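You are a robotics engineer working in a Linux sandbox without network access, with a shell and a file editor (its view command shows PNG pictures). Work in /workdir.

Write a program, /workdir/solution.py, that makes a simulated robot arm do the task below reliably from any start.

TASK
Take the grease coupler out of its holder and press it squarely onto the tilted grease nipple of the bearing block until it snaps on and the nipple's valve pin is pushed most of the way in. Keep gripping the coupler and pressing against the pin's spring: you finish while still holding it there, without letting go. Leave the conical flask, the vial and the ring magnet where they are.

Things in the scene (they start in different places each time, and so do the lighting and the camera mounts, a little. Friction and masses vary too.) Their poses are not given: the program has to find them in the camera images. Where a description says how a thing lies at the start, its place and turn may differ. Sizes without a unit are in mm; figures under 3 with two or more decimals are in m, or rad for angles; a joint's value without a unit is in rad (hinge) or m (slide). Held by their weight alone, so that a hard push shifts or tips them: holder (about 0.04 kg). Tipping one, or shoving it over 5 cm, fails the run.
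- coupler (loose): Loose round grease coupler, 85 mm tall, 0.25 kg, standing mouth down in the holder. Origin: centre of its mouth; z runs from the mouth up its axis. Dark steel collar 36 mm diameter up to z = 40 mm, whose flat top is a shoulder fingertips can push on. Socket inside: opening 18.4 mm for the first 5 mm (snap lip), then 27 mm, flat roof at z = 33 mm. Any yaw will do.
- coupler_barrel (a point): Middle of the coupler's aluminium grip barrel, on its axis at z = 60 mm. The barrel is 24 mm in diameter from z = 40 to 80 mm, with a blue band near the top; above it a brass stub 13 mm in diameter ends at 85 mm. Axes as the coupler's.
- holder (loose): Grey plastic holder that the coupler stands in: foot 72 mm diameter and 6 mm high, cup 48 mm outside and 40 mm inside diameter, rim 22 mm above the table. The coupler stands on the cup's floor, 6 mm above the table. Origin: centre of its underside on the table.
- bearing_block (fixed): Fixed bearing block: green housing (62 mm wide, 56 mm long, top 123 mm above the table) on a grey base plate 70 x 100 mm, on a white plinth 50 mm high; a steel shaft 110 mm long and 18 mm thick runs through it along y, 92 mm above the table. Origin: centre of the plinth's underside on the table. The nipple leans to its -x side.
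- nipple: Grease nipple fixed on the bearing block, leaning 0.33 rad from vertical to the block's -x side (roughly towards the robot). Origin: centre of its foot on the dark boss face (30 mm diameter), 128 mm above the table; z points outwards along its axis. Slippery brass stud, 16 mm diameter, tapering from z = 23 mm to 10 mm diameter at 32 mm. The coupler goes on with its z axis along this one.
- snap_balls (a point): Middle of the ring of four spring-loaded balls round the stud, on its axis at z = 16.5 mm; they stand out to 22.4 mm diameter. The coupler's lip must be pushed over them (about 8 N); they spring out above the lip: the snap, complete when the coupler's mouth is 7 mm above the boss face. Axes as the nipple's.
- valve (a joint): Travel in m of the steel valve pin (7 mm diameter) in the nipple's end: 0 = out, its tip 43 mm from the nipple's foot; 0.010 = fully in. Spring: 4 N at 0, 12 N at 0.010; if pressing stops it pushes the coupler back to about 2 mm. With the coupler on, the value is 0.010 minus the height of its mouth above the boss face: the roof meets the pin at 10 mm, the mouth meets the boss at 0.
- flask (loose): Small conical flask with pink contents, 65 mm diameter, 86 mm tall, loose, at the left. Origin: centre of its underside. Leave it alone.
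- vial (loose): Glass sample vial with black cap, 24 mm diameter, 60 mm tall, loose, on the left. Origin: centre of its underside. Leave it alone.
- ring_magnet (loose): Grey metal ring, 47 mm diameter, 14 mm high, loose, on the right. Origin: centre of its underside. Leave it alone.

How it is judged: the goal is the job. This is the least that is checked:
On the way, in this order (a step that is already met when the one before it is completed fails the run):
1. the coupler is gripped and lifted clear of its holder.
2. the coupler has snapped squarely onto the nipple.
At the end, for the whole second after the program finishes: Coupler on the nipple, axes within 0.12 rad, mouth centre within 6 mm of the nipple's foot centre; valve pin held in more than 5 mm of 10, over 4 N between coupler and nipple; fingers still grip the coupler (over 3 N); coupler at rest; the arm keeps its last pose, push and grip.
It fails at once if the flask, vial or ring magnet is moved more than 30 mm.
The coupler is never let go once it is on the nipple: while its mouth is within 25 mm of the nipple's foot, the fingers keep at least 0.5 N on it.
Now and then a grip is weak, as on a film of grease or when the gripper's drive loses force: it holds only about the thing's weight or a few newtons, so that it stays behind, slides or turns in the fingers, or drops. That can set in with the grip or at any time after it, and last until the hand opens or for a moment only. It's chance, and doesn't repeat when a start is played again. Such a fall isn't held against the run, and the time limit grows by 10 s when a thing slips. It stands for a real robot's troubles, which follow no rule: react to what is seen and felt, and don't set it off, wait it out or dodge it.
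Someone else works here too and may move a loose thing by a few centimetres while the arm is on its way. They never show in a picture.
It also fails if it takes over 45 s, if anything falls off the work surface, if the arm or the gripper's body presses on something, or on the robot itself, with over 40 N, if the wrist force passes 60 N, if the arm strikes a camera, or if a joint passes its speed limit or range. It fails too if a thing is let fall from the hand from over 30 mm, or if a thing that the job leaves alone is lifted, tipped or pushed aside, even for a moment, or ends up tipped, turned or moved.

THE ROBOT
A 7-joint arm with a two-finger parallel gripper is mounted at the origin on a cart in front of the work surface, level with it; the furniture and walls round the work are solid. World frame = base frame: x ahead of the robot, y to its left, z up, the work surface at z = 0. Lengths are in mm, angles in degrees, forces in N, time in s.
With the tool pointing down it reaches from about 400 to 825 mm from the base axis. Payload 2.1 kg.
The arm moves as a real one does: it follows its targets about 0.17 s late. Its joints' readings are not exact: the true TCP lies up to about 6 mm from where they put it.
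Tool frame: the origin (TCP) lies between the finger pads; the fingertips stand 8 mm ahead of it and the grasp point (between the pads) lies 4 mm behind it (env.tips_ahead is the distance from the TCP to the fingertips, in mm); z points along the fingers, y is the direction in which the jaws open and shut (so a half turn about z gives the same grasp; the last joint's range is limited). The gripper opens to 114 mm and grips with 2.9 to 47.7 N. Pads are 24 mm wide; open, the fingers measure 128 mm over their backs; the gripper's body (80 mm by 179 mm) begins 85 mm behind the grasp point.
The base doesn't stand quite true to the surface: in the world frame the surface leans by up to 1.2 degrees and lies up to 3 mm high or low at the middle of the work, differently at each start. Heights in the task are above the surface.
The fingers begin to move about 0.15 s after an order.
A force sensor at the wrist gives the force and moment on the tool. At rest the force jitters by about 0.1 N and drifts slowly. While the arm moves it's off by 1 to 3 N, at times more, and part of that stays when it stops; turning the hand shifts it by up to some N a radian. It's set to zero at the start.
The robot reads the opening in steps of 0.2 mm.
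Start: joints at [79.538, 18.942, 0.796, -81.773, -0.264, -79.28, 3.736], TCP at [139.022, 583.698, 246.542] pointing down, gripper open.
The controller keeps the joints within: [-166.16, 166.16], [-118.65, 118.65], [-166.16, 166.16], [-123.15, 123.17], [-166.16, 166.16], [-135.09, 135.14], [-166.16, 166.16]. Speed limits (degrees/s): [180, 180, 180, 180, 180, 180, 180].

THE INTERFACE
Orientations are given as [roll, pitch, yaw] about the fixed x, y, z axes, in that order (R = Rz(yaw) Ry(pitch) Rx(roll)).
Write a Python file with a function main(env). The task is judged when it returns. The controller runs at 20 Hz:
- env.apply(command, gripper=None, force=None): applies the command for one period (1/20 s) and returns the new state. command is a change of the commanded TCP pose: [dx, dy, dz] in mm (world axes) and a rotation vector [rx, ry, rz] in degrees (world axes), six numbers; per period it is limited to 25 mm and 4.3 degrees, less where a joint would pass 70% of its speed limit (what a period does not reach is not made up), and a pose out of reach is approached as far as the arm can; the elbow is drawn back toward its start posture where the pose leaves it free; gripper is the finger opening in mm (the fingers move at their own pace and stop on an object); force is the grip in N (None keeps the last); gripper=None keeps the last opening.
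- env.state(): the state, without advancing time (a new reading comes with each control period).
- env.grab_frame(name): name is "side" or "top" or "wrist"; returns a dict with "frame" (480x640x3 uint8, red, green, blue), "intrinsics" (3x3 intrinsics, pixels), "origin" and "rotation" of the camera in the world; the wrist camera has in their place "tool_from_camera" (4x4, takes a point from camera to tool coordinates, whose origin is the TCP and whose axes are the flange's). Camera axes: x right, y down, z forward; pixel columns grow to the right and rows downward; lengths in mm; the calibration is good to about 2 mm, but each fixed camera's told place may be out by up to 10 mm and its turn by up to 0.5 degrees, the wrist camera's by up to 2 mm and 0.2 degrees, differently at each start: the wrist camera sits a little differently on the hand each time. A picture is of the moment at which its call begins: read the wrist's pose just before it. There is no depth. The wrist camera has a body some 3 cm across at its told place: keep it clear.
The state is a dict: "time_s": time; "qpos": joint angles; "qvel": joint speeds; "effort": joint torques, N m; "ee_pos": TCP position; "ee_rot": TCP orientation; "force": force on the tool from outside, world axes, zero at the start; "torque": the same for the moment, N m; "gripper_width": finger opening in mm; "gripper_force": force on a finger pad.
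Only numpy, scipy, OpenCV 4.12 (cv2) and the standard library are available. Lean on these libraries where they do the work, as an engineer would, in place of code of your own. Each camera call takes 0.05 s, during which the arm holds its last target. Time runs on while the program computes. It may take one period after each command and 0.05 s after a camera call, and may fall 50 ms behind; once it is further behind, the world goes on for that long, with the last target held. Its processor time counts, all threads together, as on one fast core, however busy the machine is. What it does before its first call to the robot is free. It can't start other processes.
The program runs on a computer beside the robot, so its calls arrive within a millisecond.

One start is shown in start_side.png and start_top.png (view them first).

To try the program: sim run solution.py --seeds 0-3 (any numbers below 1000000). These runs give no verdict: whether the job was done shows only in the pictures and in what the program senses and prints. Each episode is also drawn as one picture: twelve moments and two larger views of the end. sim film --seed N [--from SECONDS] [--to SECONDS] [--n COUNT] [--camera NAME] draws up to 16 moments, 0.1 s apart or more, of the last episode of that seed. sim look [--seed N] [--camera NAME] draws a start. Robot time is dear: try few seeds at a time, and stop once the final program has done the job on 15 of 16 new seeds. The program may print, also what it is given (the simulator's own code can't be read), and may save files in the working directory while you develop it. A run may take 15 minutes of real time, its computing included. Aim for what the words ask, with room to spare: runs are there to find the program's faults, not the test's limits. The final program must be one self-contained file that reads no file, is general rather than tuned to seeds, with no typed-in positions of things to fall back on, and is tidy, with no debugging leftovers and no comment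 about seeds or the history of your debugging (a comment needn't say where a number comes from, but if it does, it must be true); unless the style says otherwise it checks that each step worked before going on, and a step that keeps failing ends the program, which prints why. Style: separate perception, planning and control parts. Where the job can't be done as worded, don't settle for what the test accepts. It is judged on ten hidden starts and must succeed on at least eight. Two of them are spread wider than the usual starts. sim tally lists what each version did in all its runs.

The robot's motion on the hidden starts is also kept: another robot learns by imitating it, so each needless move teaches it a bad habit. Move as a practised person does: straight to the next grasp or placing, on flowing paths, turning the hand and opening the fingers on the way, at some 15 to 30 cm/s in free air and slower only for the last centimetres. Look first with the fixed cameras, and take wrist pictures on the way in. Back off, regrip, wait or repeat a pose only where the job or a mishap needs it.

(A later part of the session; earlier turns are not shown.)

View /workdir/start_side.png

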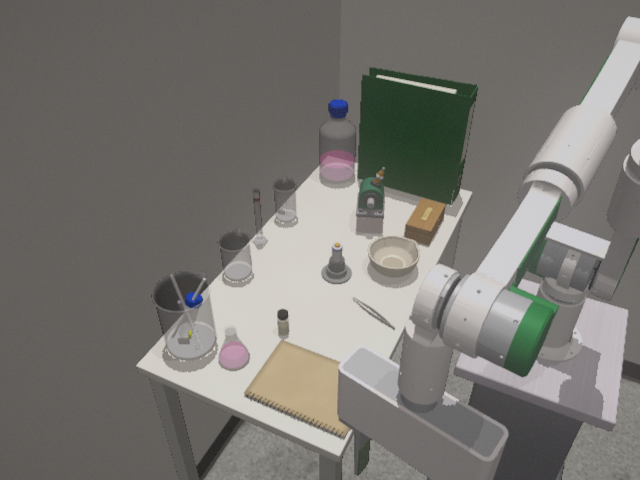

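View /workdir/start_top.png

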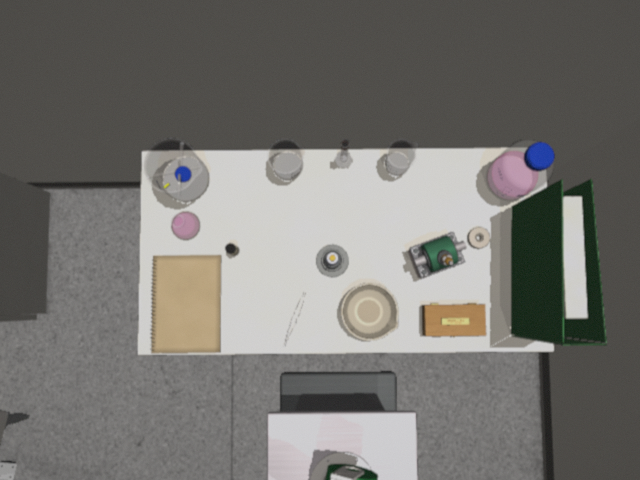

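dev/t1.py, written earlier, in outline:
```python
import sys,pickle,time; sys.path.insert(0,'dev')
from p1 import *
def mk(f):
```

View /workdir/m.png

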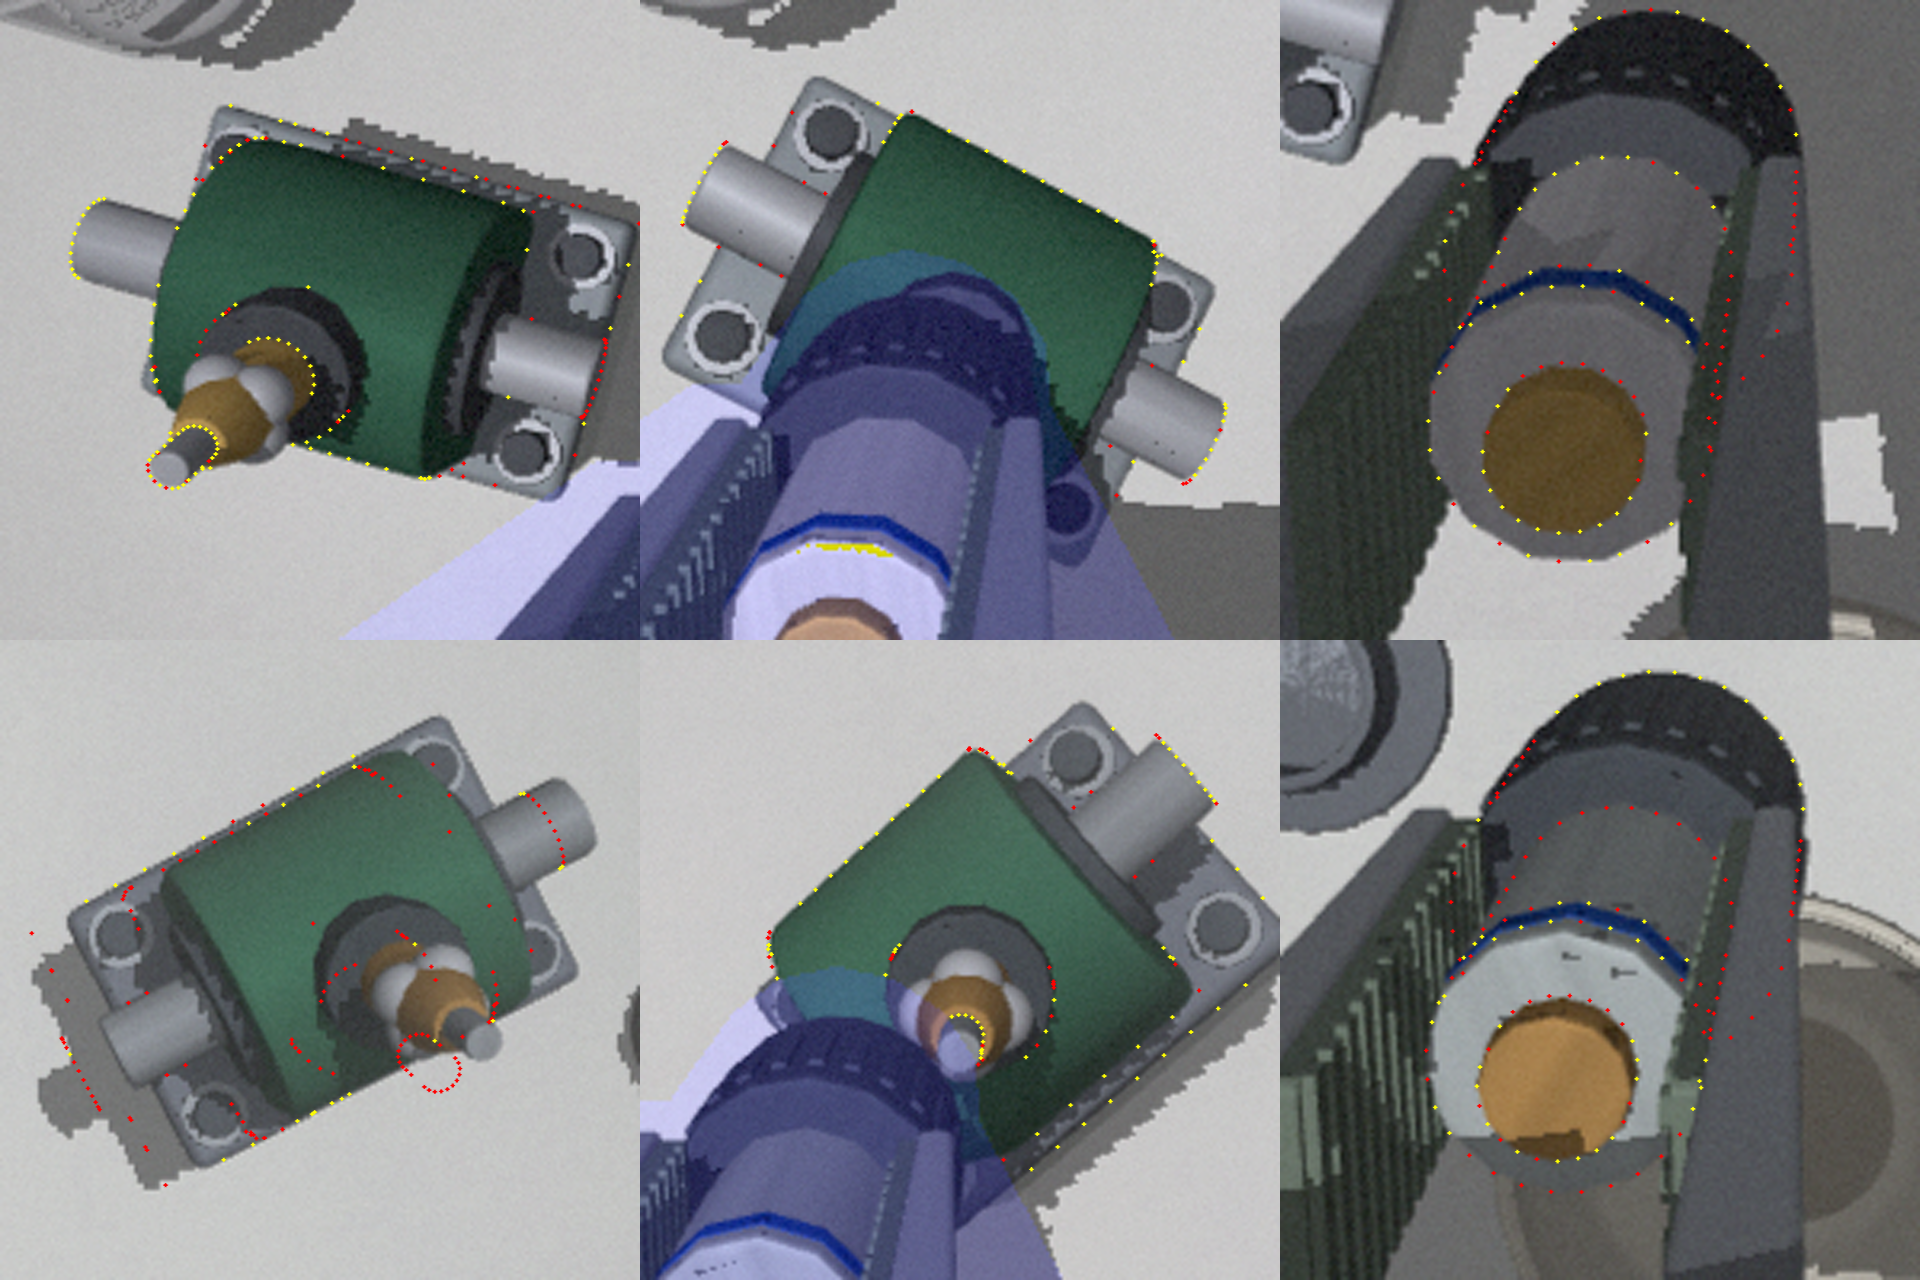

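```bash
cd /workdir; cat > dev/t2.py <<'E'
import sys; sys.path.insert(0,'dev')
from t1 import *
from collections import defaultdict
def resid(v,shape,pose,cover,acc):
    o=visible_outline(v,shape,pose,cover); P=pose.apply(o.points); px,n=image_normals(v,P,o.tangents@pose.R.T)
    off,fd=find_edges(v,px,n,o,3)
    rad=unit(o.points*[1,1,0]); dr=((v.project(P+rad@pose.R.T)-px)*n).sum(1); dz=((v.project(P+pose.axis)-px)*n).sum(1)
    for p,t,f,e,a,b in zip(o.points,o.tangents,fd,off,dr,dz):
        if f:
            r=round(np.hypot(*p[:2]),1); key=('flank',r) if abs(t[2])>.5 else (round(p[2]),r)
            acc[key].append((e/a,b/a))
for fn in ('data/ex_451_225.pkl','data/ex_321_248.pkl'):
    d=pickle.load(open(fn,'rb')); fr=[f for f in d['frames'] if f['name']=='wrist']
    c=Pose(np.eye(3),np.r_[d['C'][:2],6]); acc=defaultdict(list); acc2=defaultdict(list)
    for i in range(12,19):
        v,tool,w=mk(fr[i]); cov=hand_cover(v,tool,w)
        e=fit_shape(v,COUPLER_IN_HOLDER,Estimate(c,spread(5,(.015,.015,.001))),(12,6,3,2),cov); resid(v,COUPLER_IN_HOLDER,e.pose,cov,acc)
    last=tool.inverse()@e.pose; last=Pose(np.diag([1.,-1,-1]),last.p)
    for i in range(23,42):
        v,tool,w=mk(fr[i]); e=fit_shape(v,COUPLER,Estimate(tool@last,spread(5,.002)),(12,6,3,2)); resid(v,COUPLER,e.pose,None,acc2)
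    print(last.p,(tool.inverse()@e.pose).p)
    for A in (acc,acc2):
        for k in A: a=np.array(A[k]); print(k,len(a),np.percentile(a[:,0],[25,50,75]),'dz/dr',np.median(a[:,1]).round(2))
        print()
E
python3 dev/t2.py
```

```text
[-3.19 -2.29 57.72] [-4.43  0.79 59.71]
(40, np.float64(18.0)) 89 [-0.13  0.03  0.58] dz/dr 0.12
(40, np.float64(11.8)) 84 [-0.19 -0.09  0.05] dz/dr -0.19
(40, np.float64(11.7)) 7 [-0.26 -0.26 -0.18] dz/dr -0.24
(80, np.float64(11.8)) 104 [-0.28 -0.17  0.06] dz/dr 0.27
(72, np.float64(12.0)) 91 [-0.22 -0.08  0.16] dz/dr -0.23
(77, np.float64(12.0)) 103 [-0.28 -0.06  0.11] dz/dr -0.23
(80, np.float64(6.4)) 83 [-0.24 -0.15 -0.02] dz/dr -0.25
(85, np.float64(6.4)) 96 [-0.24 -0.1   0.09] dz/dr 0.21
(-6, np.float64(36.0)) 126 [-0.26 -0.15 -0.03] dz/dr -0.11
(0, np.float64(36.0)) 237 [-0.07  0.06  0.2 ] dz/dr 0.16
('flank', np.float64(18.0)) 70 [0.53 0.72 0.9 ] dz/dr -0.0
('flank', np.float64(11.8)) 47 [0.29 0.36 0.4 ] dz/dr 0.0
('flank', np.float64(36.0)) 42 [0.09 0.23 0.36] dz/dr -0.0
(16, np.float64(24.0)) 5 [-0.58 -0.36 -0.31] dz/dr 0.27
('flank', np.float64(11.7)) 29 [0.3  0.35 0.4 ] dz/dr -0.0

(0, np.float64(18.0)) 275 [-0.81 -0.45  0.18] dz/dr -0.18
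(40, np.float64(18.0)) 83 [-0.12  0.3   1.24] dz/dr 0.1
(40, np.float64(11.8)) 199 [-0.19 -0.02  0.41] dz/dr -0.22
(40, np.float64(11.7)) 19 [0.09 0.14 0.21] dz/dr -0.33
(80, np.float64(11.8)) 270 [-0.16 -0.02  0.19] dz/dr 0.25
(72, np.float64(12.0)) 213 [-0.31 -0.19  0.03] dz/dr -0.33
(77, np.float64(12.0)) 263 [-0.02  0.12  0.39] dz/dr -0.28
(80, np.float64(6.4)) 209 [-0.32 -0.2  -0.06] dz/dr -0.32
(85, np.float64(6.4)) 266 [-0.13 -0.03  0.1 ] dz/dr 0.35
('flank', np.float64(18.0)) 248 [0.74 1.14 1.39] dz/dr -0.0
('flank', np.float64(11.8)) 105 [0.29 0.53 0.6 ] dz/dr 0.0
('flank', np.float64(11.7)) 25 [0.5  0.59 0.63] dz/dr 0.0

[-5.13 -0.85 62.53] [-4.84 -1.44 65.02]
(40, np.float64(18.0)) 84 [-0.12  0.14  0.79] dz/dr 0.1
(40, np.float64(11.8)) 18 [-0.22 -0.07  0.28] dz/dr -0.1
(80, np.float64(11.8)) 109 [-0.24 -0.06  0.17] dz/dr 0.17
(72, np.float64(12.0)) 91 [-0.15 -0.02  0.11] dz/dr -0.22
(77, np.float64(12.0)) 104 [-0.36 -0.21  0.01] dz/dr -0.21
(80, np.float64(6.4)) 77 [-0.15 -0.08  0.02] dz/dr -0.26
(85, np.float64(6.4)) 97 [-0.35 -0.25 -0.02] dz/dr 0.24
(-6, np.float64(36.0)) 125 [-0.42 -0.32 -0.12] dz/dr -0.1
(0, np.float64(36.0)) 244 [-0.05  0.06  0.21] dz/dr 0.15
(16, np.float64(24.0)) 3 [-0.5  -0.48 -0.24] dz/dr 0.27
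('flank', np.float64(18.0)) 68 [1.03 1.7  1.96] dz/dr -0.0
('flank', np.float64(11.8)) 52 [0.04 0.31 0.43] dz/dr 0.0
('flank', np.float64(36.0)) 42 [0.06 0.17 0.24] dz/dr -0.0
('flank', np.float64(11.7)) 22 [0.19 0.37 0.44] dz/dr -0.0

(0, np.float64(18.0)) 281 [-1.75 -1.33 -0.55] dz/dr -0.17
(40, np.float64(18.0)) 127 [-1.    0.17  1.15] dz/dr 0.04
(40, np.float64(11.8)) 120 [-0.58 -0.46 -0.2 ] dz/dr -0.22
(80, np.float64(11.8)) 299 [-0.11  0.02  0.26] dz/dr 0.33
(72, np.float64(12.0)) 191 [-0.28 -0.16  0.02] dz/dr -0.32
(77, np.float64(12.0)) 255 [0.02 0.14 0.35] dz/dr -0.27
(80, np.float64(6.4)) 209 [-0.2  -0.09  0.01] dz/dr -0.32
(85, np.float64(6.4)) 266 [-0.11 -0.05  0.1 ] dz/dr 0.34
('flank', np.float64(18.0)) 297 [0.08 0.32 1.25] dz/dr -0.0
('flank', np.float64(11.7)) 36 [0.1  0.19 0.29] dz/dr -0.0
('flank', np.float64(11.8)) 76 [0.11 0.24 0.34] dz/dr -0.0
(40, np.float64(11.7)) 12 [-0.66 -0.64 -0.62] dz/dr -0.33
```

```bash
cd /workdir; python3 -c "
import cv2,numpy as np,pickle
d=pickle.load(open('data/ex_451_225.pkl','rb')); e=pickle.load(open('data/ex_321_248.pkl','rb'))
fr=[f for f in d['frames'] if f['name']=='wrist'];gr=[f for f in e['frames'] if f['name']=='wrist']
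def c(fs,u,v,r=56,a=3): return cv2.resize(cv2.convertScaleAbs(cv2.getRectSubPix(np.mean([f['frame'] for f in fs],0).astype(np.float32),(2*r,2*r),(u,v))[...,::-1].copy(),alpha=a),(800,800),interpolation=cv2.INTER_CUBIC)
cv2.imwrite('m.png',np.vstack([np.hstack([c(fr[27:33],258,280),c(gr[27:33],258,280,a=1.8)]),np.hstack([c(fr[4:5],590,195),c(gr[3:4],500,220,140,a=1.5)])]))
"
```

View /workdir/m.png

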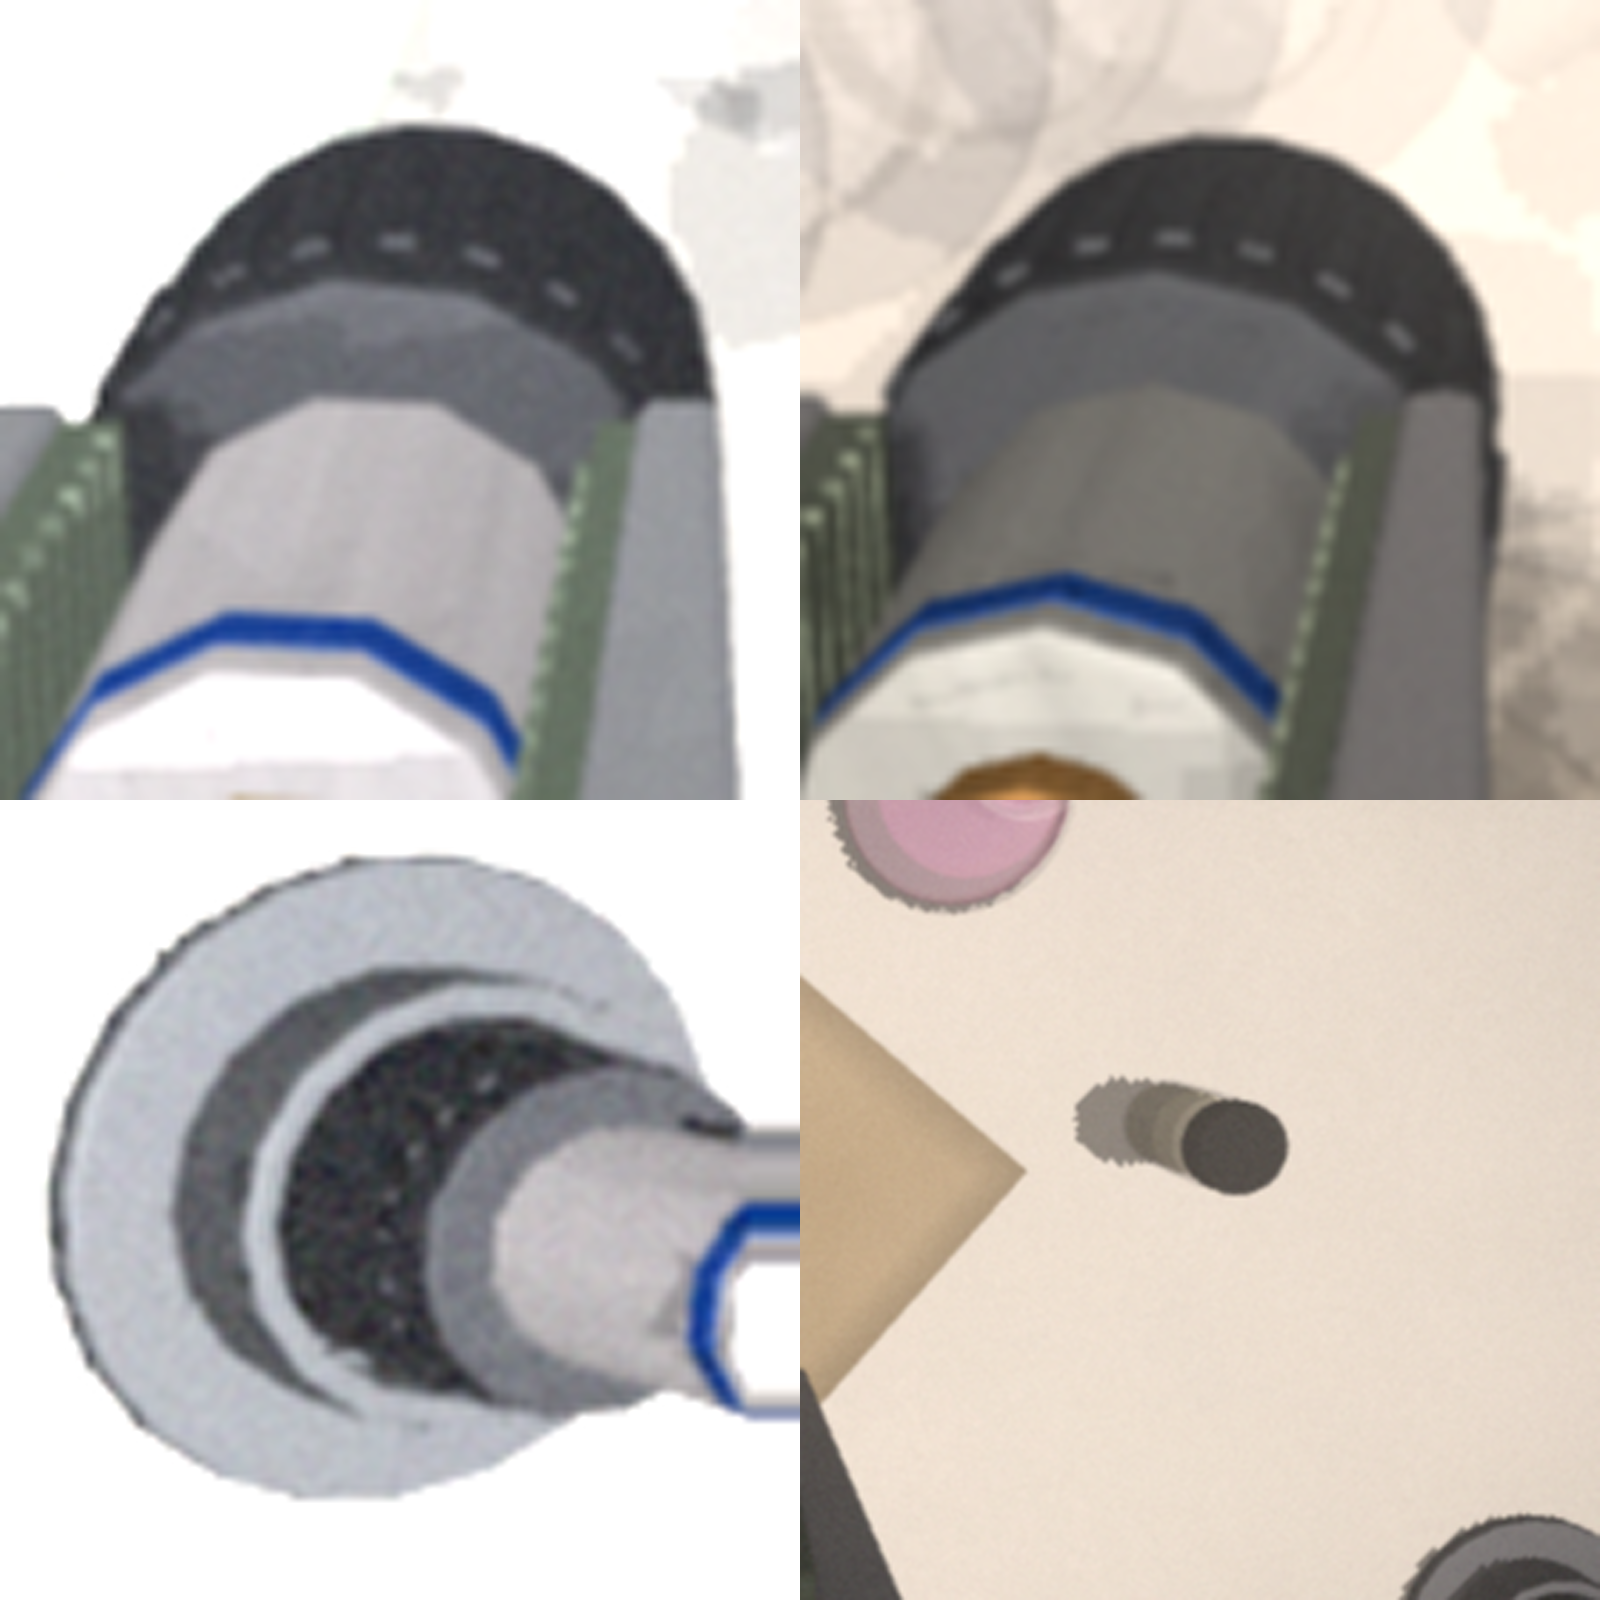

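```bash
cd /workdir; cat > dev/t3.py <<'E'
import sys; sys.path.insert(0,'dev')
from t1 import *
from scipy.optimize import least_squares
for fn in ('data/ex_451_225.pkl','data/ex_321_248.pkl'):
    d=pickle.load(open(fn,'rb')); L=d['log']
    t=np.array([l['time_s'] for l in L]); c=np.array([l['cmd'] for l in L]); m=np.array([l['ee_pos'] for l in L])
    tt=np.arange(0,t[-1]+.01,.05); idx=np.clip(np.searchsorted(t,tt+1e-6)-1,0,None); cc=c[idx]; k=np.round(t/.05).astype(int)
    A=np.stack([cc[np.clip(k-j,0,None)] for j in range(9)],-1)
    M=np.concatenate([(A-A[...,:1])[...,1:].reshape(-1,8),np.tile(np.eye(3),(len(k),1))],1); y=(m-A[...,0]).ravel()
    x=np.linalg.lstsq(M,y,rcond=None)[0]; print(1-x[:8].sum(),x,(M@x-y).reshape(-1,3).std(0),'start',d['frames'][0]['state']['ee_pos'])
    top,side=[View(f['frame'],f['intrinsics'],Pose(from_euler(f['rotation']),f['origin'])) for f in d['frames'][:2]]
    bl=[]
    for v in (top,side):
        n,l,s,ce=cv2.connectedComponentsWithStats((tint(v.colours(),BLUE)>.25).astype(np.uint8)); bl.append([ce[i] for i in range(1,n) if s[i,4]>40]); print(s[1:,4])
    for a in bl[0]:
        for b in bl[1]:
            ra,rb=top.rays(a),side.rays(b); x,res=np.linalg.lstsq(np.c_[ra,-rb],side.camera.p-top.camera.p,rcond=None)[:2]; print(top.camera.p+x[0]*ra,res**.5)
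    im=[]
    for v in (top,side):
        I=v.image[...,::-1].copy(); I=cv2.resize(I,None,fx=2,fy=2,interpolation=cv2.INTER_CUBIC)
        a=np.linspace(0,6.28,30)
        for cx,cy,r,h in ((640,345,55,0),(640,345,55,140),(640,-360,55,0),(640,-360,55,160)):
            for p in v.project(np.c_[cx+r*np.cos(a),cy+r*np.sin(a),h+0*a]): cv2.circle(I,tuple((p*2).astype(int)),1,(0,0,255),-1)
        im.append(I[150:800,200:1200])
cv2.imwrite('m.png',np.hstack(im))
E
python3 dev/t3.py
```

View /workdir/m.png

```text
0.09847445933660381 [-0.05  0.2   0.32  0.29  0.12  0.03  0.   -0.01  1.41 -1.6   0.25] [1.17 0.71 0.73] start [137.28 585.44 246.39]
[691 183]
[302   2   1 188   1]
[ 665.91 -390.15  181.9 ] [4.48]
[ 850.86 -665.97 -616.47] [537.84]
[565.06 226.63 550.4 ] [173.58]
[661.7  323.25  98.71] [10.05]
0.09925944245544005 [-0.05  0.21  0.3   0.28  0.18 -0.01  0.   -0.01  2.66 -0.32  4.37] [0.81 0.61 0.92] start [136.2  584.03 242.05]
[686 193]
[  1 307   4   3 192]
[ 650.6  -360.58  216.61] [2.77]
[ 833.46 -653.41 -644.35] [499.78]
[557.9  233.38 563.19] [153.06]
[641.85 329.44 121.49] [1.51]
```

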